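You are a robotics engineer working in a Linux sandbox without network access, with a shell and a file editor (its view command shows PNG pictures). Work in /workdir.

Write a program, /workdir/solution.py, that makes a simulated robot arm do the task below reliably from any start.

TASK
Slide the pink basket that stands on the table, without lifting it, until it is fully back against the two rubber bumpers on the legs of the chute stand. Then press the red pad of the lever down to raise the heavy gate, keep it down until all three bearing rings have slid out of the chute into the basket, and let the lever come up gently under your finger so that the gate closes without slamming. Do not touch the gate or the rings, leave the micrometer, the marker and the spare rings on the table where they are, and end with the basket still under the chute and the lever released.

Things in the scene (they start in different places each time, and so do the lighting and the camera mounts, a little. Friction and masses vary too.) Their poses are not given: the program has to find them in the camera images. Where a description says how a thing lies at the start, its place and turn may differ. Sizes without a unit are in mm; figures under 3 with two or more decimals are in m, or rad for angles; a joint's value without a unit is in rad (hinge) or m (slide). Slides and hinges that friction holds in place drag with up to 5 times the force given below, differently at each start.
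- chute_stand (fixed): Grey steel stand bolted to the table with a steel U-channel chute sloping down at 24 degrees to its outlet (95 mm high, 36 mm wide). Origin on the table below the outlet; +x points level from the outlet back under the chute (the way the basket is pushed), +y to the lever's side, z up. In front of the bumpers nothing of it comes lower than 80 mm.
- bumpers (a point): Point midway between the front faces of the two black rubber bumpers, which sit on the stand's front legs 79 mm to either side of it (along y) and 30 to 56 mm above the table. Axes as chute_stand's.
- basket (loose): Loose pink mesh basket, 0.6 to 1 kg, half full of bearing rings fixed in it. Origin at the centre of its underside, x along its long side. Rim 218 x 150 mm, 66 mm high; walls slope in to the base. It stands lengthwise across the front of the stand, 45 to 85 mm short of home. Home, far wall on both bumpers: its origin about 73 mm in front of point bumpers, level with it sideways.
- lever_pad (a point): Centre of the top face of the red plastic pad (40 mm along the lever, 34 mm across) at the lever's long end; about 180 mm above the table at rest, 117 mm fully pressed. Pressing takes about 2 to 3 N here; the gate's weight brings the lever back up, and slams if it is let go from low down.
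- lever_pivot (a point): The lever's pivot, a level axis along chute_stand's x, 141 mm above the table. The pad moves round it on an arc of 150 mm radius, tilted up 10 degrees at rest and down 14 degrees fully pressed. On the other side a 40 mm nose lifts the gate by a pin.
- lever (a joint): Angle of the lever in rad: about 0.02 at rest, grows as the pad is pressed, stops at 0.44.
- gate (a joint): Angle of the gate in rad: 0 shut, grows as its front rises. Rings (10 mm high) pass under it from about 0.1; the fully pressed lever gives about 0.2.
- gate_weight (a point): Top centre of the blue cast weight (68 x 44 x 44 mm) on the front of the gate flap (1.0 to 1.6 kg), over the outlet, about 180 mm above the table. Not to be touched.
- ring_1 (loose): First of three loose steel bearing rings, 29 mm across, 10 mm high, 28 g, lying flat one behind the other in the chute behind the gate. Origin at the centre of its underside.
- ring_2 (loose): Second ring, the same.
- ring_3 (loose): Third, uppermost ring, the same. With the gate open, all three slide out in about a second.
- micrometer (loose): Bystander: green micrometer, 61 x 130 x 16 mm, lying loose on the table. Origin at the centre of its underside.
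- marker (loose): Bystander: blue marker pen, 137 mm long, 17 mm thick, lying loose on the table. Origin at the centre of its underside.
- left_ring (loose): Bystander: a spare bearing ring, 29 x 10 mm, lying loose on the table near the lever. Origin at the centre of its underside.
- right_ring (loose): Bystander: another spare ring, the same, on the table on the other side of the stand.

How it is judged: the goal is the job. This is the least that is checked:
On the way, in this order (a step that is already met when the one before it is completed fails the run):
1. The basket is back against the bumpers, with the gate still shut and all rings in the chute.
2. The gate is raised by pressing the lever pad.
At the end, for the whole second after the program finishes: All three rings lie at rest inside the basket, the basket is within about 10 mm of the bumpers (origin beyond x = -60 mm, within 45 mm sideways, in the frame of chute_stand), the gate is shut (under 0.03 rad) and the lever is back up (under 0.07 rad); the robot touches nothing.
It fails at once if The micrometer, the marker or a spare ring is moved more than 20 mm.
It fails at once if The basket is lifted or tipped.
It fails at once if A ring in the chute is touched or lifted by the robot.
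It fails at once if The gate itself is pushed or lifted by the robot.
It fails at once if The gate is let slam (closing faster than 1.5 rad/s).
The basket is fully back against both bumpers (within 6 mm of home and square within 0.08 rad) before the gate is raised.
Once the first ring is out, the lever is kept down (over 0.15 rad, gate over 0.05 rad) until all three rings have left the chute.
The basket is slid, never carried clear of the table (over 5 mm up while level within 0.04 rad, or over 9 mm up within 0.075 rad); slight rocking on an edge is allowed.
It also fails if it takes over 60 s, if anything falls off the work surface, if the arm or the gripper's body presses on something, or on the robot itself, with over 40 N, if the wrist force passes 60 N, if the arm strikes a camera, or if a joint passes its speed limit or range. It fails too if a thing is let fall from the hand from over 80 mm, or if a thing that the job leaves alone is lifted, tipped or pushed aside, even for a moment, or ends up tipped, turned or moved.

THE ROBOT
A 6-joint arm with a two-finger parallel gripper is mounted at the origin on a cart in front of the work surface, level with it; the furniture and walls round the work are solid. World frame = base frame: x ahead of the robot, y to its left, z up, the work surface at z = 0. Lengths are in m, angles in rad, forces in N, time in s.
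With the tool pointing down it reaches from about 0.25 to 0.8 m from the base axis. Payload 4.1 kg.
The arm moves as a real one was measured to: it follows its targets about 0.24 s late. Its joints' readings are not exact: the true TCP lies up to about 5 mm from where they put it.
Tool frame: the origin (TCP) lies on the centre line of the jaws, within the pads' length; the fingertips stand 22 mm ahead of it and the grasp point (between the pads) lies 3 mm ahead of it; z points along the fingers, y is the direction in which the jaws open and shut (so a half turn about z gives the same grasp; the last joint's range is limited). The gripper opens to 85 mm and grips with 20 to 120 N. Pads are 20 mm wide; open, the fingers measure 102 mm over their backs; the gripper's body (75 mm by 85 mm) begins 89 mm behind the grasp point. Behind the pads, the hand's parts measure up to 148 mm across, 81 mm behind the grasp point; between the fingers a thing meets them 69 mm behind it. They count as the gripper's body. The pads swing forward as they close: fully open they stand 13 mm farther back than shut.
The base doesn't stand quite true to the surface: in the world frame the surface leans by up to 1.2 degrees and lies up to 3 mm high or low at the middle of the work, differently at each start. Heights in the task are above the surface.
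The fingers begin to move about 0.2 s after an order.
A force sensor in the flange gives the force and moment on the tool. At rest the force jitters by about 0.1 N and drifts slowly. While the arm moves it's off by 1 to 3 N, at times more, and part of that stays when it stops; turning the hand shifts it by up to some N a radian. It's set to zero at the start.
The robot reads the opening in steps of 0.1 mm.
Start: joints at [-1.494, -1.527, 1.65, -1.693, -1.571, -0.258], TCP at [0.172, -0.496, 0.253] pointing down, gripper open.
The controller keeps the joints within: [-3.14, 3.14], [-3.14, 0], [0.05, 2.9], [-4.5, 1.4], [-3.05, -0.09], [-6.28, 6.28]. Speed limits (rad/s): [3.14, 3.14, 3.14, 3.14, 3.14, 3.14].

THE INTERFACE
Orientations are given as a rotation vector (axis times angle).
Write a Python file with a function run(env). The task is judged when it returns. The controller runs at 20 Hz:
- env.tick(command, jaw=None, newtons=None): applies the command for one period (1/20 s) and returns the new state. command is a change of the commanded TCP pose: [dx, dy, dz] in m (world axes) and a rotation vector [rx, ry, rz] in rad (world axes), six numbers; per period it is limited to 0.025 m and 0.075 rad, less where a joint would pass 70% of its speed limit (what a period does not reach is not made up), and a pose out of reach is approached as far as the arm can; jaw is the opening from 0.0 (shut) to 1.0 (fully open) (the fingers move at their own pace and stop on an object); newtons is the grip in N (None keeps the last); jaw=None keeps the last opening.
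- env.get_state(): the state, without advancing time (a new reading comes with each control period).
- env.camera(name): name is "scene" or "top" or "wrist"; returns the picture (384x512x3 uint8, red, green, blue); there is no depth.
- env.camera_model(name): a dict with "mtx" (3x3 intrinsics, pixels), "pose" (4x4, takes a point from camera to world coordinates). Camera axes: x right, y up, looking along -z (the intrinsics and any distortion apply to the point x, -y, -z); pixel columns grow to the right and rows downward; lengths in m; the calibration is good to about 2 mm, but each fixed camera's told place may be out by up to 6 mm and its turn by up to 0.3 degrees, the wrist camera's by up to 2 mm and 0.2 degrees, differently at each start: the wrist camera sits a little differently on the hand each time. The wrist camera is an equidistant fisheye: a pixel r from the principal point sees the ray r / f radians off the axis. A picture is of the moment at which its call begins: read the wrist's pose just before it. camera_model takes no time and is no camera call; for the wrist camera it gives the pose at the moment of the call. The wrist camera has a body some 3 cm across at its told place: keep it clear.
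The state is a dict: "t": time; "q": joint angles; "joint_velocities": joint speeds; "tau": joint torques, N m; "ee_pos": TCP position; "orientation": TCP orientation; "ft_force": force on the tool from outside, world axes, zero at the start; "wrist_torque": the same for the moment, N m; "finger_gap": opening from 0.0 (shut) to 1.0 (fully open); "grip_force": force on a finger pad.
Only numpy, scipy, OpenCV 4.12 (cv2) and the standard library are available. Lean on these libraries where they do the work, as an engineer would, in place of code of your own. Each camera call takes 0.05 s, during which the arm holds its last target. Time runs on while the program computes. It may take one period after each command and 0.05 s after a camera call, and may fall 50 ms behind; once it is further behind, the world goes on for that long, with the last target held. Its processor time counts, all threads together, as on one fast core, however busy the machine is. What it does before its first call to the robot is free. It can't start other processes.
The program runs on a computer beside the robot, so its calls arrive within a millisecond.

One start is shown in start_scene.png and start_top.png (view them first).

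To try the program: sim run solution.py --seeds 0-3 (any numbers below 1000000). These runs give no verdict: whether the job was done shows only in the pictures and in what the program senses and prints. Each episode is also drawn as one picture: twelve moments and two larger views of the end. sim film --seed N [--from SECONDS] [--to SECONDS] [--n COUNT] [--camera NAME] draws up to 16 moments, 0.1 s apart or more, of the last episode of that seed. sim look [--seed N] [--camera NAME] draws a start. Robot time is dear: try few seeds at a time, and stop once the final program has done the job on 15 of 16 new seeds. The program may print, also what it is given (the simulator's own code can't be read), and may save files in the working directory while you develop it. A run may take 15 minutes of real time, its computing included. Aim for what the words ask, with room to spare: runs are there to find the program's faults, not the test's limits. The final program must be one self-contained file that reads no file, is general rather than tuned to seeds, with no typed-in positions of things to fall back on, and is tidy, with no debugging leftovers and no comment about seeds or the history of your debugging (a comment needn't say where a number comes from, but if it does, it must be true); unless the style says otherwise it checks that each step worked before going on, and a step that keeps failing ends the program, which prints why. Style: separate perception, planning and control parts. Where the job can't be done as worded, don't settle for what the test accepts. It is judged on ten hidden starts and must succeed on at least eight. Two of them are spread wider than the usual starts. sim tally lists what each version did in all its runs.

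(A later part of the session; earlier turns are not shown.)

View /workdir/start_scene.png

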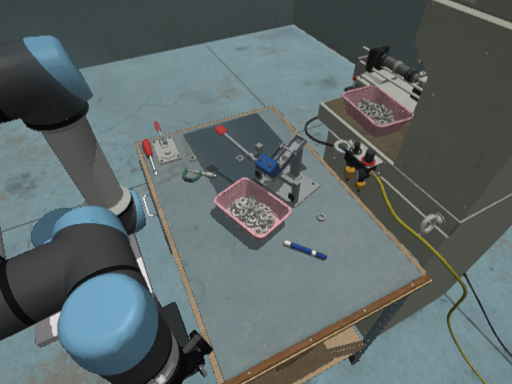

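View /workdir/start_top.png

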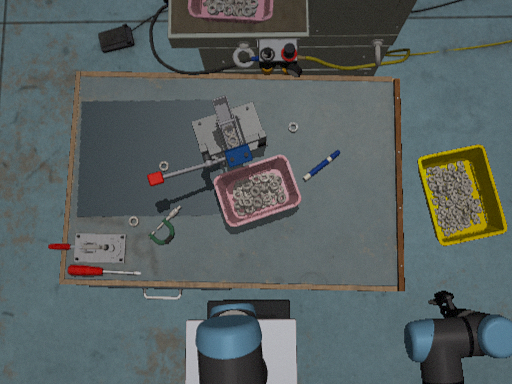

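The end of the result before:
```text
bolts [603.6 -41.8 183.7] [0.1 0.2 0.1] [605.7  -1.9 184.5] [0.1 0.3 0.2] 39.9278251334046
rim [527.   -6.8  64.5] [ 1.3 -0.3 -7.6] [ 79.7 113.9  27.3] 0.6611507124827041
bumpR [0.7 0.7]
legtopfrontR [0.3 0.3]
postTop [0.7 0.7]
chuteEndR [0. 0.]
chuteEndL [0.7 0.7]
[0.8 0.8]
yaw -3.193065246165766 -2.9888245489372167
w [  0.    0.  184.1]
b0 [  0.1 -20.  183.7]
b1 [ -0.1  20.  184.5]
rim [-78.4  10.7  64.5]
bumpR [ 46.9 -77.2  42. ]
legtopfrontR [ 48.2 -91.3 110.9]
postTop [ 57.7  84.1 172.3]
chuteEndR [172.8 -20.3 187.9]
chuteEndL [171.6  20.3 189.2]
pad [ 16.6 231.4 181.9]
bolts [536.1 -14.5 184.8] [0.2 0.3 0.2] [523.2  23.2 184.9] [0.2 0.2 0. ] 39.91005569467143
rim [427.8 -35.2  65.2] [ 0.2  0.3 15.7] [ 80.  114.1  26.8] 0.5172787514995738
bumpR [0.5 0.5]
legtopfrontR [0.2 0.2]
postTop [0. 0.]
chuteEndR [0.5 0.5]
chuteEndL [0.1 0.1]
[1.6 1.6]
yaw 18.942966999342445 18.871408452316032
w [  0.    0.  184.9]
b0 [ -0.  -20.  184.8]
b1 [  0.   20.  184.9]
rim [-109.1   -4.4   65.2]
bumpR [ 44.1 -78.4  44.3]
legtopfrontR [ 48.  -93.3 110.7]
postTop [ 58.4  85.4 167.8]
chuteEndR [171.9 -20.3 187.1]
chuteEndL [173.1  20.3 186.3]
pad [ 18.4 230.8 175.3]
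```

```bash
cd /workdir; cat > solution.py <<'E'
"""Slide the basket home under the chute, then work the lever to let the rings out.

Poses are 4x4 matrices; lengths are in m, angles in rad and forces in N.
The stand frame has its origin on the table below the midpoint of the two bolts on the
gate weight, x the way the basket is pushed, y towards the lever and z normal to the table.
"""
from dataclasses import dataclass

import cv2
import numpy as np
from scipy.optimize import least_squares
from scipy.spatial.transform import Rotation

# Shape of the stand, in the stand frame.
BOLTS = np.array([[0.0, -0.020, 0.1846], [0.0, 0.020, 0.1846]])
PAD = np.array([0.0175, 0.231, 0.180])
HOME = np.array([-0.029, 0.0, 0.0])
PIVOT_HEIGHT = 0.141
LEVER_RADIUS = 0.150
LEVER_TRAVEL = 0.42
LEVER_REST_TILT = np.radians(10)

# Shape of the basket. Its frame has x across the short side, as the stand's has at home.
RIM_HEIGHT = 0.065
RIM_OUTER = np.array([0.0795, 0.1135])
RIM_CORNER = 0.027
RIM_CENTRE_LINE = 0.075

# The hand.
FINGERTIP = 0.022
FINGERTIP_HALF_WIDTH = 0.010
MAX_OPENING = 0.085
PERIOD = 0.05


class StepFailed(Exception):
    """A step did not work; the message says why."""


def pose(position=(0, 0, 0), rotvec=(0, 0, 0)):
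    matrix = np.eye(4)
    matrix[:3, :3] = Rotation.from_rotvec(rotvec).as_matrix()
    matrix[:3, 3] = position
    return matrix


def transform(matrix, points):
    return np.asarray(points) @ matrix[:3, :3].T + matrix[:3, 3]


def difference(start, end):
    """The shift and the rotation vector, in world axes, that take start to end."""
    turn = Rotation.from_matrix(end[:3, :3] @ start[:3, :3].T).as_rotvec()
    return end[:3, 3] - start[:3, 3], turn


def displaced(matrix, shift, turn=(0, 0, 0)):
    result = pose(matrix[:3, 3] + shift, turn)
    result[:3, :3] = result[:3, :3] @ matrix[:3, :3]
    return result


# ---------------------------------------------------------------- perception

class View:
    """One picture and the geometry of the camera that took it."""

    def __init__(self, env, name):
        model = env.camera_model(name)
        self.image = env.camera(name)
        self.pose = np.array(model["pose"])
        self.focal = np.diag(model["mtx"])[:2]
        self.centre = np.asarray(model["mtx"])[:2, 2]
        self.fisheye = name == "wrist"

    def project(self, points):
        """Pixels of world points."""
        local = transform(np.linalg.inv(self.pose), points) * [1, -1, -1]
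        side, depth = local[..., :2], local[..., 2:]
        if not self.fisheye:
            return self.centre + self.focal * side / depth
        radius = np.linalg.norm(side, axis=-1, keepdims=True) + 1e-12
        return self.centre + self.focal * side / radius * np.arctan2(radius, depth)

    def on_plane(self, pixels, frame, height):
        """Where the pixels' rays meet the plane z = height of a frame, as x, y in it."""
        side = (np.asarray(pixels, float) - self.centre) / self.focal
        depth = np.ones_like(side[..., :1])
        if self.fisheye:
            angle = np.linalg.norm(side, axis=-1, keepdims=True)
            side, depth = side * np.sinc(angle / np.pi), np.cos(angle)
        camera = np.linalg.inv(frame) @ self.pose
        rays = (np.concatenate([side, depth], axis=-1) * [1, -1, -1]) @ camera[:3, :3].T
        return camera[:2, 3] + rays[..., :2] * (height - camera[2, 3]) / rays[..., 2:]


def colour_mask(image, colour):
    if colour == "pink":
        red, green, blue = cv2.split(image.astype(np.int16))
        mask = (red - green > 13) & (blue - green > -3) & (2 * green > red)
    else:
        hue, saturation, value = cv2.split(cv2.cvtColor(image, cv2.COLOR_RGB2HSV))
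        if colour == "red":
            mask = ((hue < 9) | (hue > 171)) & (saturation > 140) & (value > 45)
        else:
            mask = (hue > 98) & (hue < 122) & (saturation > 125) & (value > 35)
    return cv2.morphologyEx(mask.astype(np.uint8), cv2.MORPH_OPEN, np.ones((3, 3), np.uint8))


def outlines(mask, min_area=20):
    contours, _ = cv2.findContours(mask, cv2.RETR_EXTERNAL, cv2.CHAIN_APPROX_NONE)
    return [contour[:, 0] for contour in contours if cv2.contourArea(contour) >= min_area]


def centroid(outline):
    moments = cv2.moments(outline)
    return np.array([moments["m10"], moments["m01"]]) / moments["m00"]


def sized_blobs(view, mask, frame, height, shortest, longest):
    """Outline and centre (x, y in frame) of each blob whose sides lie in the given range."""
    found = []
    for outline in outlines(mask):
        flat = view.on_plane(outline, frame, height).astype(np.float32)
        sides = cv2.minAreaRect(flat)[1]
        if shortest <= min(sides) and max(sides) <= longest:
            found.append((outline, view.on_plane(centroid(outline), frame, height)))
    return found


def find_pads(view, frame):
    return sized_blobs(view, colour_mask(view.image, "red"), frame, PAD[2] - 0.003, 0.024, 0.058)


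def find_weights(view, frame):
    return sized_blobs(view, colour_mask(view.image, "blue"), frame, 0.175, 0.032, 0.095)


def rough_stand(view):
    """The stand's pose from the red pad and blue weight that lie a lever's length apart."""
    world = np.eye(4)
    pairs = [(abs(np.linalg.norm(pad - weight) - np.linalg.norm(PAD[:2])), weight, pad)
             for _, weight in find_weights(view, world) for _, pad in find_pads(view, world)]
    pairs = [pair for pair in pairs if pair[0] < 0.025]
    if not pairs:
        raise StepFailed("the lever pad and the gate weight are not in the picture")
    _, weight, pad = min(pairs, key=lambda pair: pair[0])
    yaw = np.arctan2(*(pad - weight)[::-1]) - np.arctan2(PAD[1], PAD[0])
    return pose([*weight, 0], [0, 0, yaw])


def bolt_pixels(view, stand):
    """The centres of the two grey bolt heads on the weight, in the order of BOLTS."""
    weights = [blob for blob in find_weights(view, stand) if np.linalg.norm(blob[1]) < 0.05]
    if not weights:
        raise StepFailed("the wrist camera does not see the gate weight")
    inside = np.zeros(view.image.shape[:2], np.uint8)
    cv2.fillConvexPoly(inside, cv2.convexHull(weights[0][0]), 1)
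    holes = cv2.morphologyEx(inside & (1 - colour_mask(view.image, "blue")), cv2.MORPH_OPEN,
                             cv2.getStructuringElement(cv2.MORPH_ELLIPSE, (5, 5)))
    bolts = sized_blobs(view, holes, stand, BOLTS[0, 2], 0.006, 0.017)
    if len(bolts) != 2:
        raise StepFailed("the wrist camera does not see both bolts of the gate weight")
    return np.array([centroid(outline) for outline, _ in sorted(bolts, key=lambda b: b[1][1])])


def rim_pixels(view, stand):
    """Points on the basket's outer edge, leaving out the notches cut by things above it."""
    parts = [outline for outline in outlines(colour_mask(view.image, "pink"), 150)
             if np.linalg.norm(view.on_plane(centroid(outline), stand, RIM_HEIGHT) - HOME[:2]) < 0.2]
    if not parts:
        raise StepFailed("there is no basket in front of the stand")
    points = np.vstack(parts)
    hull = cv2.convexHull(points)
    points = points[::2].astype(float)
    return points[[cv2.pointPolygonTest(hull, tuple(point), True) < 2.0 for point in points]]


@dataclass
class Scene:
    stand: np.ndarray
    basket: np.ndarray

    def basket_error(self):
        """How far the basket is from home: along the push, sideways and in turn."""
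        local = np.linalg.inv(self.stand) @ self.basket
        return np.array([*(local[:2, 3] - HOME[:2]), np.arctan2(local[1, 0], local[0, 0])])


def fit_scene(views, guess):
    """Fit the stand, the basket and the table plane they share to several wrist views."""
    bolts = [bolt_pixels(view, guess) for view in views]
    rims = [rim_pixels(view, guess) for view in views]

    def scene_of(x):
        stand = guess @ pose(x[:3], x[3:6])
        return Scene(stand, stand @ pose([x[6], x[7], 0], [0, 0, x[8]]))

    def rim_misfit(x):
        """Distances in mm from a rounded rectangle; x[9] is the colour edge's bleed."""
        basket = scene_of(x).basket
        flat = np.vstack([view.on_plane(rim, basket, RIM_HEIGHT) for view, rim in zip(views, rims)])
        over = np.abs(flat) - RIM_OUTER + RIM_CORNER
        distance = np.linalg.norm(np.maximum(over, 0), axis=1) + np.minimum(over.max(axis=1), 0)
        return 1e3 * (distance - RIM_CORNER - x[9])

    def bolt_misfit(x):
        world = transform(scene_of(x).stand, BOLTS)
        return np.ravel([view.project(world) - seen for view, seen in zip(views, bolts)])

    def residuals(x, scale):
        rim = rim_misfit(x)
        softened = rim / np.sqrt(1 + np.abs(rim) / scale)
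        lean = scene_of(x).stand[:2, 2]
        return np.concatenate([softened, 8 * bolt_misfit(x), lean / 0.005, [x[9] / 0.0005]])

    flat = views[0].on_plane(rims[0], guess, RIM_HEIGHT)
    x = np.zeros(10)
    x[6:8] = (flat.min(axis=0) + flat.max(axis=0)) / 2
    for scale in (5.0, 0.5):
        x = least_squares(residuals, x, args=(scale,), x_scale=0.01, ftol=1e-5, max_nfev=25).x
    if np.median(np.abs(rim_misfit(x))) > 1.5 or np.abs(bolt_misfit(x)).max() > 3.0:
        raise StepFailed("the pictures do not fit the shapes of the stand and the basket")
    return scene_of(x)


def locate_pad(view, stand):
    """The centre of the resting pad's top face, in the stand frame."""
    for _, centre in find_pads(view, stand):
        if np.linalg.norm(centre - PAD[:2]) < 0.015:
            return np.array([*centre, PAD[2]])
    raise StepFailed("the lever pad is not at its resting place")


# ------------------------------------------------------------------ planning

TRAVEL_HEIGHT = 0.265
GRIP_LEAN = np.radians(8)
GRIP_DEPTH = 0.014
SEATING_GAP = 0.004


def hand_pose(frame, position, lean=0.0):
    """Hand down, jaws along the frame's x, camera on the -y side; it leans back towards -x."""
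    down = np.eye(4)
    down[:3, :3] = [[0, -1, 0], [-1, 0, 0], [0, 0, -1]]
    return frame @ pose(position, [0, -lean, 0]) @ down


def survey_poses(stand, attempt):
    """Two views of the weight and the basket; further attempts see them a little differently."""
    shift = 0.015 * attempt
    return [hand_pose(stand, [-0.10 + shift, 0.04 + shift, TRAVEL_HEIGHT]),
            hand_pose(stand, [0.0 - shift, 0.09 + shift, TRAVEL_HEIGHT])]


def rim_grip(basket, back_off=0.0):
    """The hand astride the middle of the near rim, or back_off away along the fingers."""
    on_rim = hand_pose(basket, [-RIM_CENTRE_LINE, 0, RIM_HEIGHT], GRIP_LEAN)
    return on_rim @ pose([0, 0, GRIP_DEPTH - FINGERTIP - back_off])


def ease(u):
    u = np.clip(u, 0, 1)
    return u * u * (3 - 2 * u)


def slide_path(scene, speed=0.03):
    """Hand poses that centre and square the basket early and leave it just short of home."""
    along, sideways, turn = scene.basket_error()
    length = np.linalg.norm([along + SEATING_GAP, sideways, turn * RIM_OUTER[1]])
    path = []
    for u in np.linspace(0, 1, int(max(1.5 * length / speed, 1.0) / PERIOD)):
        left = 1 - ease(u / 0.75)
        offset = [along + ease(u) * (-SEATING_GAP - along), sideways * left, 0]
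        path.append(rim_grip(scene.stand @ pose(HOME + offset, [0, 0, turn * left])))
    return path


def lever_pose(stand, pad, angle):
    """The shut hand with its tip on the pad when the lever is `angle` down from rest."""
    rest = np.arcsin((pad[2] - PIVOT_HEIGHT) / LEVER_RADIUS)
    outward = LEVER_RADIUS * (np.cos(rest - angle) - np.cos(rest))
    height = PIVOT_HEIGHT + LEVER_RADIUS * np.sin(rest - angle)
    tip_edge = FINGERTIP_HALF_WIDTH * abs(np.tan(LEVER_REST_TILT - angle))
    return hand_pose(stand, [pad[0], pad[1] + outward, height + tip_edge + FINGERTIP])


def sweep(start, end, rate):
    """One value for each control period, from start to end at a steady rate."""
    return np.linspace(start, end, int(abs(end - start) / rate / PERIOD) + 2)[1:]


# ------------------------------------------------------------------- control

class Arm:
    """Keeps track of the commanded pose and watches the wrist force."""

    FORCE_LIMIT = 35.0

    def __init__(self, env):
        self.env = env
        self.state = env.get_state()
        self.target = self.measured()
        self.bias = np.zeros(3)

    def measured(self):
        return pose(self.state["ee_pos"], self.state["orientation"])

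    def force(self):
        return self.state["ft_force"] - self.bias

    def opening(self):
        return self.state["finger_gap"] * MAX_OPENING

    def step(self, target):
        self.state = self.env.tick(np.concatenate(difference(self.target, target)))
        self.target = target

    def wait(self, seconds):
        """Hold still and return the mean force."""
        forces = []
        for _ in range(round(seconds / PERIOD)):
            self.step(self.target)
            forces.append(self.force())
        return np.mean(forces, axis=0)

    def tare(self):
        self.bias = self.bias + self.wait(0.15)

    def set_jaws(self, opening, newtons=None):
        self.state = self.env.tick(np.zeros(6), jaw=opening / MAX_OPENING, newtons=newtons)

    def move(self, goal, speed=0.3, limit=FORCE_LIMIT):
        """Ease along a straight line; on meeting something, go back and fail."""
        start = self.target
        shift, turn = difference(start, goal)
        seconds = 1.5 * max(np.linalg.norm(shift) / speed, np.linalg.norm(turn) / 0.8, 0.2)
        path = [displaced(start, shift * u, turn * u) for u in ease(sweep(0, 1, 1 / seconds))]
        for index, target in enumerate(path):
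            self.step(target)
            if np.linalg.norm(self.force()) > limit:
                for earlier in path[index::-1]:
                    self.step(earlier)
                raise StepFailed("the hand met something on its way")

    def arrive(self, goal, **options):
        """Move through free space, come to rest and make up any shortfall."""
        for _ in range(2):
            self.move(goal, **options)
            self.wait(0.5)
            shift, turn = difference(self.measured(), goal)
            if np.linalg.norm(shift) < 0.002 and np.linalg.norm(turn) < 0.01:
                return
            self.target = self.measured()
        raise StepFailed("the arm cannot reach the pose it needs")


def slide_basket(arm, scene):
    """Pinch the near rim, steer the basket up to the bumpers, seat it and let go."""
    forward, up = scene.stand[:3, 0], scene.stand[:3, 2]
    arm.set_jaws(0.035)
    arm.arrive(rim_grip(scene.basket, 0.05))
    arm.tare()
    arm.arrive(rim_grip(scene.basket), speed=0.06, limit=8.0)
    arm.tare()
    try:
        arm.set_jaws(0.0, newtons=40)
        arm.wait(0.9)
        if not 0.002 < arm.opening() < 0.02:
            raise StepFailed("the fingers did not close on the basket's rim")
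        friction = drag(arm, slide_path(scene), forward, up)
        seat(arm, forward, friction)
    finally:
        arm.set_jaws(0.035)
        arm.wait(0.5)
        arm.move(arm.target @ pose([0, 0, -0.05]), speed=0.1)
        arm.set_jaws(MAX_OPENING * 0.5)
        arm.move(displaced(arm.target, up * (TRAVEL_HEIGHT - RIM_HEIGHT - 0.06)))
        arm.set_jaws(MAX_OPENING)


def drag(arm, path, forward, up):
    """Follow the path, yielding vertically so that the table carries the basket.

    Returns the force that sliding takes."""
    rise, pushes = 0.0, []
    for target in path + path[-1:] * 6:
        lift = arm.force() @ up
        rise += 2e-5 * np.clip(lift - np.clip(lift, -1.0, 2.0), -10, 10)
        arm.step(displaced(target, rise * up))
        pushes.append(-arm.force() @ forward)
        if np.linalg.norm(arm.force()) > 25.0:
            raise StepFailed("the basket is stuck short of the bumpers")
    return max(np.median(pushes), 0.0)


def seat(arm, forward, friction):
    """Push with the outer finger alone, so that the basket can settle on both bumpers."""
    slack = 0.003
    arm.set_jaws(arm.opening() + 2 * slack)
    arm.wait(0.5)
    start = arm.target
    for distance in sweep(0, slack + SEATING_GAP + 0.008, 0.004):
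        arm.step(displaced(start, distance * forward))
        if -arm.force() @ forward > friction + 6.0:
            arm.move(displaced(start, (distance - slack) * forward))
            return
    raise StepFailed("the basket did not meet the bumpers")


def press_lever(arm, stand, pad):
    """Take the pad down its arc until the stop is felt; returns the angle reached."""
    up = stand[:3, 2]
    slow_from = LEVER_TRAVEL - 0.05
    angles = np.concatenate([sweep(-0.06, slow_from, 0.2), sweep(slow_from, LEVER_TRAVEL + 0.05, 0.04)])
    for angle in angles:
        arm.step(lever_pose(stand, pad, angle))
        if arm.force() @ up > 8.0:
            angle -= 0.015
            arm.step(lever_pose(stand, pad, angle))
            break
    return angle


def release_lever(arm, stand, pad, angle):
    """Let the lever come up under the finger, slowest where the gate meets its seat."""
    for angle in np.concatenate([sweep(angle, min(angle, 0.12), 0.18), sweep(min(angle, 0.12), -0.06, 0.12)]):
        arm.step(lever_pose(stand, pad, angle))
    arm.move(hand_pose(stand, [*pad[:2], TRAVEL_HEIGHT]), speed=0.15)


# ---------------------------------------------------------------------- task

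def retry(action, attempts):
    for attempt in range(attempts - 1):
        try:
            return action(attempt)
        except StepFailed as failure:
            print(f"Trying again: {failure}.")
    return action(attempts - 1)


def survey(arm, stand):
    def attempt(number):
        views = []
        for viewpoint in survey_poses(stand, number):
            arm.arrive(viewpoint)
            views.append(View(arm.env, "wrist"))
        return fit_scene(views, stand)

    scene = retry(attempt, 3)
    along, sideways, turn = scene.basket_error()
    print(f"Basket from home: {1e3 * along:+.1f} mm along, {1e3 * sideways:+.1f} mm sideways, {turn:+.3f} rad.")
    return scene


def run(env):
    arm = Arm(env)
    stand = rough_stand(View(env, "top"))
    scene = survey(arm, stand)
    slide_basket(arm, scene)
    scene = survey(arm, scene.stand)
    stand = scene.stand
    arm.arrive(hand_pose(stand, [PAD[0], PAD[1] + 0.02, TRAVEL_HEIGHT]))
    pad = locate_pad(View(env, "wrist"), stand)
    print(pad, arm.state["t"])
    arm.set_jaws(0.0, newtons=40)
    arm.wait(0.5)
    arm.arrive(lever_pose(stand, pad, -0.06), speed=0.1)
    arm.tare()
    View(env, "top"), View(env, "scene")
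    angle = press_lever(arm, stand, pad)
    print(angle, arm.state["t"])
    for i in range(3):
        print(arm.wait(1.0))
        View(env, "top"), View(env, "scene")
    release_lever(arm, stand, pad, angle)
    arm.set_jaws(MAX_OPENING)
    arm.arrive(hand_pose(stand, [0.08, 0.07, TRAVEL_HEIGHT]))
    View(env, "wrist")
    survey(arm, stand)
E
cat > dev/wrap.py <<'E'
import numpy as np, pickle, time, os, sys, types
sol=types.ModuleType('sol'); sys.modules['sol']=sol
exec(compile(open('/workdir/solution.py').read(),'solution.py','exec'),sol.__dict__)
class Env:
    def __init__(s,e): s.e=e; s.log=[]; s.pics=[]
    def tick(s,c,jaw=None,newtons=None):
        r=s.e.tick(c,jaw=jaw,newtons=newtons); s.log.append((np.array(c),jaw,r)); return r
    def get_state(s): return s.e.get_state()
    def camera_model(s,n): s.m=s.e.camera_model(n); return s.m
    def camera(s,n):
        im=s.e.camera(n); s.pics.append((n,im,s.m,s.log[-1][2]['t'] if s.log else 0)); return im
def run(env):
    e=Env(env)
    try: sol.run(e)
    finally:
        os.makedirs('/workdir/dev/runs',exist_ok=True)
        f=f'/workdir/dev/runs/{time.time_ns()}.pkl'; pickle.dump((e.log,e.pics),open(f,'wb')); print(f)
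E
cat > dev/off.py <<'E'
import sys,pickle,glob,time;sys.path.insert(0,'/workdir')
from solution import *
np.set_printoptions(precision=4,suppress=True,linewidth=200)
class F:
    def __init__(s,p): s.p=p
    def camera_model(s,n): return s.p[2]
    def camera(s,n): return s.p[1]
def V(p): return View(F(p),p[0])
if __name__=='__main__':
  for f in sorted(glob.glob('/workdir/dev/d1/*')):
    o=[V(p) for p in pickle.load(open(f,'rb'))]
    g=rough_stand(o[0]);print(g[:3,3],g[:2,0])
    for vs in ([3,8],[3,7],[7,8],[3,7,8]):
        t=time.time()
        try: s=fit_scene([o[i] for i in vs],g); print(vs,s.stand[:3,3],s.stand[:2,0],np.degrees(s.stand[:2,2]),s.basket_error(),locate_pad(o[4],s.stand),time.time()-t)
        except StepFailed as e: print(vs,e)
E
python3 dev/off.py; python3 -c "import matplotlib"
```

```text
[ 0.6179 -0.0242  0.    ] [ 0.9993 -0.0381]
[3, 8] [ 0.6045 -0.0204 -0.0001] [ 0.9987 -0.0519] [ 0.0385 -0.4082] [-0.049   0.0109 -0.0796] [0.0181 0.2319 0.18  ] 0.03765559196472168
[3, 7] the wrist camera does not see both bolts of the gate weight
[7, 8] the wrist camera does not see both bolts of the gate weight
[3, 7, 8] the wrist camera does not see both bolts of the gate weight
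[0.5315 0.0109 0.    ] [0.9377 0.3473]
[3, 8] [ 0.5277  0.0067 -0.0027] [0.9298 0.368 ] [ 0.7837 -0.6155] [-0.0803 -0.0014 -0.1062] [0.0273 0.23   0.18  ] 0.03005075454711914
[3, 7] the wrist camera does not see both bolts of the gate weight
[7, 8] the wrist camera does not see both bolts of the gate weight
[3, 7, 8] the wrist camera does not see both bolts of the gate weight
Traceback (most recent call last):
  File "<string>", line 1, in <module>
    import matplotlib
ModuleNotFoundError: No module named 'matplotlib'
```

```bash
cd /workdir; cat > dev/dbg.py <<'E'
from off import *
T=[]
for f in sorted(glob.glob('/workdir/dev/d1/*')):
    o=[V(p) for p in pickle.load(open(f,'rb'))]
    g=rough_stand(o[0]);row=[]
    for i in (3,7,8):
        v=o[i];m=colour_mask(v.image,'blue');im=v.image.copy();im[m>0]//=2; im[m>0,1]+=100
        c=v.project(transform(g,[0,0,.18])).astype(int)
        try:print(bolt_pixels(v,g))
        except Exception as e:print(e)
        row.append(cv2.resize(im[c[1]-55:c[1]+55,c[0]-55:c[0]+55,::-1],None,fx=4,fy=4,interpolation=0))
    T.append(np.hstack(row))
cv2.imwrite('/tmp/a.png',np.vstack(T))
E
python3 dev/dbg.py
```

View /tmp/a.png

```text
[[199.617   91.3297]
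 [202.917  137.5497]]
the wrist camera does not see both bolts of the gate weight
[[294.4101 114.0742]
 [296.3759 160.5766]]
[[189.2074  82.9794]
 [191.8722 129.1696]]
the wrist camera does not see both bolts of the gate weight
[[280.4272 105.341 ]
 [286.3899 151.3813]]
```

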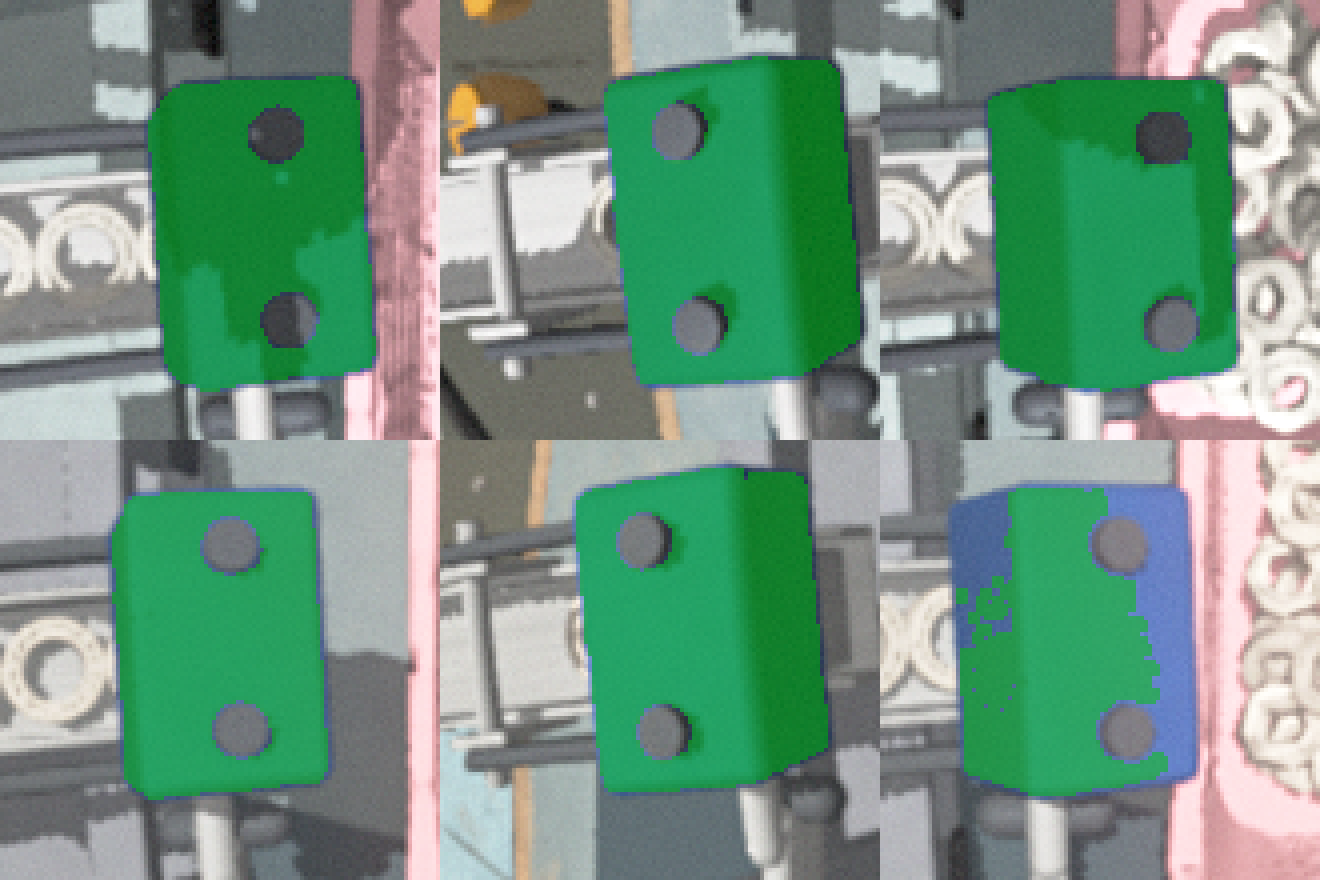

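```bash
cd /workdir; python3 - <<'E'
s=open('solution.py').read()
a=s.index('def colour_mask');b=s.index('def outlines')
s=s[:a]+'''def colour_mask(image, colour):
    """Pixels of one paint, told by channel differences, which glare leaves unchanged."""
    red, green, blue = cv2.split(image.astype(np.int16))
    if colour == "pink":
        mask = (red - green > 13) & (blue - green > -3) & (2 * green > red)
    elif colour == "red":
        mask = (red - green > 40) & (red > 1.8 * green) & (3 * np.abs(green - blue) < red - green)
    else:
        mask = (blue - green > 22) & (blue - red > 35) & (blue > 1.25 * green)
    return cv2.morphologyEx(mask.astype(np.uint8), cv2.MORPH_OPEN, np.ones((3, 3), np.uint8))


'''+s[b:]
s=s.replace("np.abs(bolt_misfit(x)).max() > 3.0","np.abs(bolt_misfit(x)).max() > 1.5")
open('solution.py','w').write(s)
E
python3 dev/dbg.py; python3 dev/off.py
for s in $(seq 7 40); do sim look --seed $s --camera top >/dev/null; done
cat > dev/looks.py <<'E'
from off import *
p=pickle.load(open(sorted(glob.glob('/workdir/dev/d1/*'))[0],'rb'))[0]
for f in sorted(glob.glob('/workdir/pics/look_*.png')):
    v=V(('top',cv2.imread(f)[...,::-1].copy(),p[2]))
    try:
        g=rough_stand(v);print(f[-11:],g[:2,3],round(np.degrees(np.arctan2(g[1,0],g[0,0]))),[(len(o),np.round(np.linalg.norm(c-g[:2,3]),3)) for o,c in find_pads(v,np.eye(4))],[len(o) for o,c in find_weights(v,np.eye(4))],v.image.mean((0,1)).round())
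    except StepFailed as e:print(f,e)
E
python3 dev/looks.py
```

```text
[[199.5799  91.2994]
 [202.6976 137.453 ]]
the wrist camera does not see both bolts of the gate weight
[[294.3626 114.0153]
 [296.1969 160.2968]]
[[189.0917  83.    ]
 [191.9167 129.0583]]
the wrist camera does not see both bolts of the gate weight
[[283.4896 104.9922]
 [285.2972 151.55  ]]
[ 0.6178 -0.0243  0.    ] [ 0.9993 -0.0386]
[3, 8] [ 0.6046 -0.0205 -0.0003] [ 0.9985 -0.0551] [ 0.0562 -0.4085] [-0.0491  0.0107 -0.0764] [0.0172 0.2322 0.18  ] 0.03641247749328613
[3, 7] the wrist camera does not see both bolts of the gate weight
[7, 8] the wrist camera does not see both bolts of the gate weight
[3, 7, 8] the wrist camera does not see both bolts of the gate weight
[0.5318 0.011  0.    ] [0.9371 0.349 ]
[3, 8] [ 0.5288  0.0044 -0.0008] [0.9453 0.3262] [0.2873 0.0339] [-0.0799 -0.0041 -0.0584] [0.0174 0.2315 0.18  ] 0.03702354431152344
[3, 7] the wrist camera does not see both bolts of the gate weight
[7, 8] the wrist camera does not see both bolts of the gate weight
[3, 7, 8] the wrist camera does not see both bolts of the gate weight
/look_1.png [0.5474 0.0144] 20 [(48, np.float64(0.238))] [79] [100. 108. 104.]
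look_10.png [ 0.6367 -0.0922] -1 [(47, np.float64(0.231))] [79] [108. 116. 117.]
look_11.png [ 0.5637 -0.1036] -6 [(49, np.float64(0.236))] [82] [ 99. 108. 110.]
look_12.png [ 0.5694 -0.0898] -3 [(47, np.float64(0.232))] [79] [ 98. 108. 110.]
look_13.png [ 0.6447 -0.0728] 2 [(49, np.float64(0.236))] [81] [ 99. 109. 111.]
look_14.png [ 0.5516 -0.0364] 18 [(48, np.float64(0.237))] [77] [110. 117. 117.]
look_15.png [ 0.6044 -0.0596] -5 [(48, np.float64(0.236))] [80] [ 97. 107. 108.]
look_16.png [ 0.5682 -0.1182] 3 [(48, np.float64(0.232))] [80] [ 98. 109. 111.]
look_17.png [ 0.6543 -0.108 ] 4 [(48, np.float64(0.238))] [109] [90. 97. 93.]
look_18.png [ 0.5553 -0.0945] -3 [(47, np.float64(0.231))] [80] [ 97. 105. 104.]
look_19.png [ 0.608 -0.114] -3 [(47, np.float64(0.231))] [78] [ 96. 105. 107.]
/look_2.png [ 0.6178 -0.0243] -2 [(47, np.float64(0.233))] [78] [100. 109. 108.]
look_20.png [ 0.5643 -0.0777] 8 [(49, np.float64(0.235))] [80] [ 94. 103. 104.]
look_21.png [0.6062 0.0069] -5 [(47, np.float64(0.235))] [89] [ 95. 105. 108.]
look_22.png [ 0.5431 -0.0938] 10 [(47, np.float64(0.23))] [92] [101. 109. 112.]
look_23.png [ 0.5539 -0.0647] -5 [(47, np.float64(0.233))] [80] [92. 98. 96.]
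look_24.png [ 0.568  -0.0441] 7 [(49, np.float64(0.236))] [82] [85. 93. 96.]
look_25.png [ 0.5764 -0.1114] -5 [(49, np.float64(0.234))] [80] [106. 115. 117.]
look_26.png [ 0.5224 -0.0537] 12 [(48, np.float64(0.234))] [79] [ 97. 108. 111.]
look_27.png [ 0.6284 -0.0715] 1 [(48, np.float64(0.232))] [106] [ 91. 101. 102.]
look_28.png [ 0.6282 -0.0631] -4 [(49, np.float64(0.236))] [80] [ 98. 107. 111.]
look_29.png [ 0.554  -0.0893] 1 [(49, np.float64(0.234))] [81] [103. 110. 109.]
/look_3.png [ 0.5576 -0.0563] 10 [(48, np.float64(0.233))] [80] [ 98. 107. 110.]
look_30.png [ 0.559  -0.0322] 8 [(49, np.float64(0.233))] [78] [ 92. 101. 105.]
look_31.png [ 0.5535 -0.0322] 6 [(48, np.float64(0.233))] [80] [ 96. 107. 108.]
look_32.png [ 0.5624 -0.0424] 2 [(50, np.float64(0.235))] [80] [82. 92. 96.]
look_33.png [ 0.6107 -0.0482] 1 [(48, np.float64(0.233))] [134, 81] [ 95. 105. 109.]
look_34.png [ 0.5908 -0.0013] 13 [(47, np.float64(0.236))] [78] [ 98. 106. 107.]
look_35.png [ 0.5504 -0.0715] 17 [(47, np.float64(0.234))] [87] [ 97. 108. 108.]
look_36.png [ 0.5471 -0.1017] 5 [(48, np.float64(0.232))] [94] [ 96. 105. 106.]
look_37.png [ 0.5979 -0.0038] 11 [(47, np.float64(0.233))] [91] [89. 98. 98.]
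look_38.png [ 0.6225 -0.0422] 10 [(47, np.float64(0.234))] [90] [87. 96. 99.]
look_39.png [ 0.6502 -0.0169] 3 [(47, np.float64(0.234))] [77] [102. 112. 116.]
/look_4.png [ 0.5599 -0.0321] -2 [(50, np.float64(0.237))] [82] [ 98. 108. 110.]
look_40.png [ 0.5581 -0.1221] -6 [(47, np.float64(0.236))] [80] [ 98. 108. 110.]
/look_5.png [ 0.5752 -0.0904] 2 [(48, np.float64(0.232))] [80] [ 94. 103. 106.]
/look_6.png [ 0.5428 -0.0194] 2 [(48, np.float64(0.233))] [82] [84. 92. 95.]
/look_7.png [ 0.5671 -0.0711] 1 [(49, np.float64(0.239))] [83] [85. 93. 96.]
/look_8.png [ 0.6096 -0.0715] 16 [(47, np.float64(0.232))] [90] [ 99. 108. 109.]
/look_9.png [ 0.5701 -0.0757] 13 [(46, np.float64(0.232))] [77] [ 97. 106. 107.]
```

```bash
cd /workdir; sed -i 's/(blue - green > 22) & (blue - red > 35) & (blue > 1.25 \* green)/(blue - green > 24) \& (blue - red > 38) \& (blue > 1.38 * green)/' solution.py; python3 dev/looks.py | awk '{print $1, $0}' | grep -oE "look_[0-9]+.png|\)\] \[[0-9, ]+\]" | paste -s | sed 's/look_[0-9]*.png\tlook_/\n/g' | paste -s; python3 dev/off.py | grep '3, 8'; sim run dev/wrap.py --seeds 1
```

```text
	1.png	)] [79]		10.png	)] [92]		11.png	)] [96]		12.png	)] [93]		13.png	)] [95]		14.png	)] [78]		15.png	)] [77]		16.png	)] [80]		17.png	)] [108]		18.png	)] [78]		19.png	)] [92]		2.png	)] [78]		20.png	)] [77]		21.png	)] [89]		22.png	)] [93]		23.png	)] [91]		24.png	)] [82]		25.png	)] [109]		26.png	)] [78]		27.png	)] [106]		28.png	)] [80]		29.png	)] [81]		3.png	)] [80]		30.png	)] [93]		31.png	)] [79]		32.png	)] [80]		33.png	)] [80]		34.png	)] [96]		35.png	)] [88]		36.png	)] [93]		37.png	)] [90]		38.png	)] [90]		39.png	)] [77]		4.png	)] [82]		40.png	)] [80]		5.png	)] [79]		6.png	)] [76]		7.png	)] [83]		8.png	)] [89]		9.png	)] [77]
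[3, 8] [ 0.6046 -0.0204 -0.0001] [ 0.9987 -0.0519] [ 0.029  -0.4126] [-0.049   0.0109 -0.0795] [0.018  0.2319 0.18  ] 0.03743457794189453
[3, 8] [ 0.5287  0.0048 -0.0005] [0.9467 0.322 ] [ 0.3236 -0.1148] [-0.0798 -0.0049 -0.0545] [0.0164 0.2313 0.18  ] 0.037474632263183594
seed 1: stopped at 11.60 s: the program stopped with an error, or used up its computing time (11.6 s)
  peaks (forces smoothed over 0.04 s; joint_speed as a share of its limit): {'wrist_N': 6.65, 'joint_speed': 0.26}
  printed:
    Traceback (most recent call last):
      File "/workdir/dev/wrap.py", line 14, in run
        try: sol.run(e)
             ~~~~~~~^^^
      File "solution.py", line 461, in run
        slide_basket(arm, scene)
        ~~~~~~~~~~~~^^^^^^^^^^^^
      File "solution.py", line 370, in slide_basket
        raise StepFailed("the fingers did not close on the basket's rim")
    sol.StepFailed: the fingers did not close on the basket's rim
    Basket from home: -79.8 mm along, -5.0 mm sideways, -0.056 rad.
    /workdir/dev/runs/1799225074476519406.pkl
seed 1 drawn, picture: /workdir/pics/film_4_1.png
1 run
```

```bash
cd /workdir; cat > dev/log.py <<'E'
from off import *
f=sorted(glob.glob('/workdir/dev/runs/*'))[int(sys.argv[4]) if len(sys.argv)>4 else -1]
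L,P=pickle.load(open(f,'rb'))
np.set_printoptions(precision=2)
a,b,k=float(sys.argv[1]),float(sys.argv[2]),int(sys.argv[3])
for c,j,s in L[::k]:
    if a<=s['t']<=b: print('%.2f'%s['t'],c[:3]*1e3,s['ee_pos']*1e3,s['ft_force'],s['wrist_torque'],'gap %.1f'%(s['finger_gap']*85),'%.0f'%s['grip_force'])
E
python3 dev/log.py 7 11.6 2; sim film --seed 1 --from 8.3 --to 10 --n 4 --camera wrist
```

```text
7.00 [ 0.31  0.1  -2.35] [348.62 -57.53 119.8 ] [-0.58 -0.14  0.84] [-0.07  0.23 -0.01] gap 35.0 0
7.10 [ 0.34  0.11 -2.65] [349.03 -57.42 116.65] [-1.43 -0.22  0.73] [-0.07  0.22 -0.02] gap 35.0 0
7.20 [ 0.37  0.11 -2.82] [349.57 -57.27 112.57] [-1.57 -0.32  0.39] [-0.07  0.22 -0.02] gap 35.0 0
7.30 [ 0.37  0.12 -2.85] [350.21 -57.09 107.79] [-1.33 -0.94  0.  ] [-0.06  0.22 -0.02] gap 35.0 0
7.40 [ 0.36  0.11 -2.75] [350.9  -56.88 102.55] [-0.95 -0.66  0.59] [-0.07  0.23 -0.02] gap 35.0 0
7.50 [ 0.33  0.1  -2.51] [351.61 -56.66  97.09] [-1.14 -0.23  1.37] [-0.07  0.22 -0.01] gap 35.0 0
7.60 [ 0.28  0.09 -2.14] [352.31 -56.43  91.71] [-0.88 -0.04  0.19] [-0.06  0.22 -0.02] gap 35.0 0
7.70 [ 0.21  0.07 -1.63] [352.96 -56.23  86.66] [-0.88 -0.63  0.78] [-0.07  0.22 -0.01] gap 35.0 0
7.80 [ 0.13  0.04 -0.99] [353.51 -56.02  82.2 ] [-1.39 -0.43  1.49] [-0.06  0.22 -0.02] gap 35.0 0
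7.90 [ 0.03  0.01 -0.21] [353.97 -55.88  78.64] [-1.09 -0.36  0.48] [-0.07  0.23 -0.02] gap 35.0 0
8.00 [0. 0. 0.] [354.23 -55.74  76.15] [-0.77 -0.21  1.02] [-0.09  0.23 -0.  ] gap 35.0 0
8.10 [0. 0. 0.] [354.39 -55.68  74.81] [-1.13 -0.23  1.03] [-0.08  0.22 -0.  ] gap 35.0 0
8.20 [0. 0. 0.] [354.5  -55.65  74.22] [-0.64  0.25  0.61] [-0.08  0.23 -0.02] gap 35.0 0
8.30 [0. 0. 0.] [354.53 -55.63  73.89] [-1.08 -0.12  1.  ] [-0.09  0.22 -0.01] gap 35.0 0
8.40 [0. 0. 0.] [354.56 -55.63  73.77] [-0.8  -0.18  0.93] [-0.07  0.23 -0.02] gap 35.0 0
8.50 [0. 0. 0.] [354.56 -55.63  73.71] [-0.66 -0.12  0.93] [-0.08  0.23 -0.02] gap 35.0 0
8.60 [0. 0. 0.] [354.56 -55.63  73.68] [-1.19  0.03  0.75] [-0.08  0.22 -0.02] gap 35.0 0
8.70 [0. 0. 0.] [354.57 -55.62  73.67] [-1.24 -0.07  0.91] [-0.07  0.22 -0.02] gap 35.0 0
8.80 [0. 0. 0.] [354.57 -55.64  73.68] [-1.29 -0.15  0.53] [-0.07  0.22 -0.01] gap 29.0 0
8.90 [0. 0. 0.] [354.57 -55.62  73.66] [-0.99 -0.06  1.12] [-0.08  0.23 -0.02] gap 14.2 0
9.00 [0. 0. 0.] [354.68 -55.72  73.8 ] [-0.68 -0.11  5.  ] [ 0.19 -0.31  0.  ] gap 0.9 24
9.10 [0. 0. 0.] [354.77 -55.72  73.86] [-1.56 -0.27  2.77] [-0.   -0.04 -0.  ] gap 0.9 29
9.20 [0. 0. 0.] [354.76 -55.71  73.84] [-1.4 -0.3  2.6] [ 0.   -0.05 -0.02] gap 0.9 29
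9.30 [0. 0. 0.] [354.77 -55.7   73.85] [-1.29 -0.38  2.95] [ 0.01 -0.05 -0.02] gap 0.9 29
9.40 [0. 0. 0.] [354.76 -55.72  73.85] [-1.28 -0.45  2.66] [ 0.01 -0.07 -0.01] gap 0.9 29
9.50 [0. 0. 0.] [354.77 -55.73  73.85] [-1.32 -0.21  2.72] [ 0.   -0.07 -0.  ] gap 0.9 29
9.60 [0. 0. 0.] [354.77 -55.71  73.85] [-1.17 -0.42  2.86] [-0.01 -0.04 -0.01] gap 0.9 29
9.70 [0. 0. 0.] [354.77 -55.72  73.85] [-1.46 -0.37  2.84] [-0.   -0.05 -0.01] gap 0.9 29
9.80 [0. 0. 0.] [354.58 -55.63  73.69] [-1.55 -0.43  0.73] [-0.06  0.23 -0.02] gap 14.2 0
9.90 [0. 0. 0.] [354.57 -55.63  73.66] [-1.41 -0.46  0.67] [-0.06  0.23 -0.01] gap 29.1 0
10.00 [0. 0. 0.] [354.57 -55.63  73.67] [-1.4  -0.29  0.46] [-0.07  0.22 -0.01] gap 34.9 0
10.10 [-0.08 -0.03  0.63] [354.57 -55.64  73.67] [-1.62 -0.21  0.33] [-0.07  0.24 -0.02] gap 35.0 0
10.20 [-0.36 -0.11  2.74] [354.49 -55.64  73.88] [-0.9  -0.43  0.63] [-0.08  0.21 -0.02] gap 35.0 0
10.30 [-0.54 -0.17  4.15] [354.25 -55.67  75.57] [-0.28 -0.62 -0.13] [-0.07  0.22 -0.  ] gap 35.0 0
10.40 [-0.63 -0.2   4.86] [353.74 -55.86  79.7 ] [-0.49 -0.2  -0.4 ] [-0.06  0.23 -0.01] gap 35.0 0
10.50 [-0.63 -0.2   4.86] [352.98 -56.19  86.23] [-0.14 -0.02 -0.4 ] [-0.06  0.22 -0.01] gap 35.0 0
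10.60 [-0.54 -0.17  4.15] [352.01 -56.6   94.38] [ 0.46 -0.14 -0.57] [-0.06  0.21  0.  ] gap 35.0 0
10.70 [-0.36 -0.11  2.74] [350.97 -57.01 103.09] [-1.07 -0.43  0.51] [-0.07  0.23 -0.02] gap 35.0 0
10.80 [-0.08 -0.03  0.63] [349.97 -57.35 111.06] [-1.41  0.44  0.08] [-0.06  0.22 -0.01] gap 35.0 0
10.90 [ 0.01 -0.01  2.04] [349.18 -57.56 116.97] [-0.71 -0.    0.81] [-0.07  0.21 -0.  ] gap 35.0 0
11.00 [ 0.04 -0.02  8.78] [348.6  -57.61 121.03] [-0.83 -0.82 -0.34] [-0.06  0.23 -0.02] gap 35.0 0
11.10 [ 0.07 -0.04 13.06] [348.33 -57.61 127.99] [-1.48 -0.27 -0.77] [-0.05  0.24 -0.01] gap 42.5 0
11.20 [ 0.08 -0.04 14.9 ] [348.56 -57.89 141.81] [-1.53 -0.13 -0.34] [-0.07  0.25 -0.01] gap 42.5 0
11.30 [ 0.07 -0.04 14.29] [349.15 -58.35 162.51] [-1.5   1.   -0.32] [-0.06  0.24  0.01] gap 42.5 0
11.40 [ 0.06 -0.03 11.22] [349.76 -58.79 187.65] [-0.38 -0.76 -1.68] [-0.07  0.22 -0.03] gap 42.5 0
11.50 [ 0.03 -0.02  5.71] [350.09 -59.02 213.46] [-1.32 -0.55  0.  ] [-0.07  0.21 -0.02] gap 42.5 0
11.60 [0. 0. 0.] [350.04 -58.95 235.43] [-2.36 -0.    0.61] [-0.06  0.21 -0.03] gap 42.5 0
picture: /workdir/pics/part_0_1.png
```

View /workdir/pics/part_0_1.png

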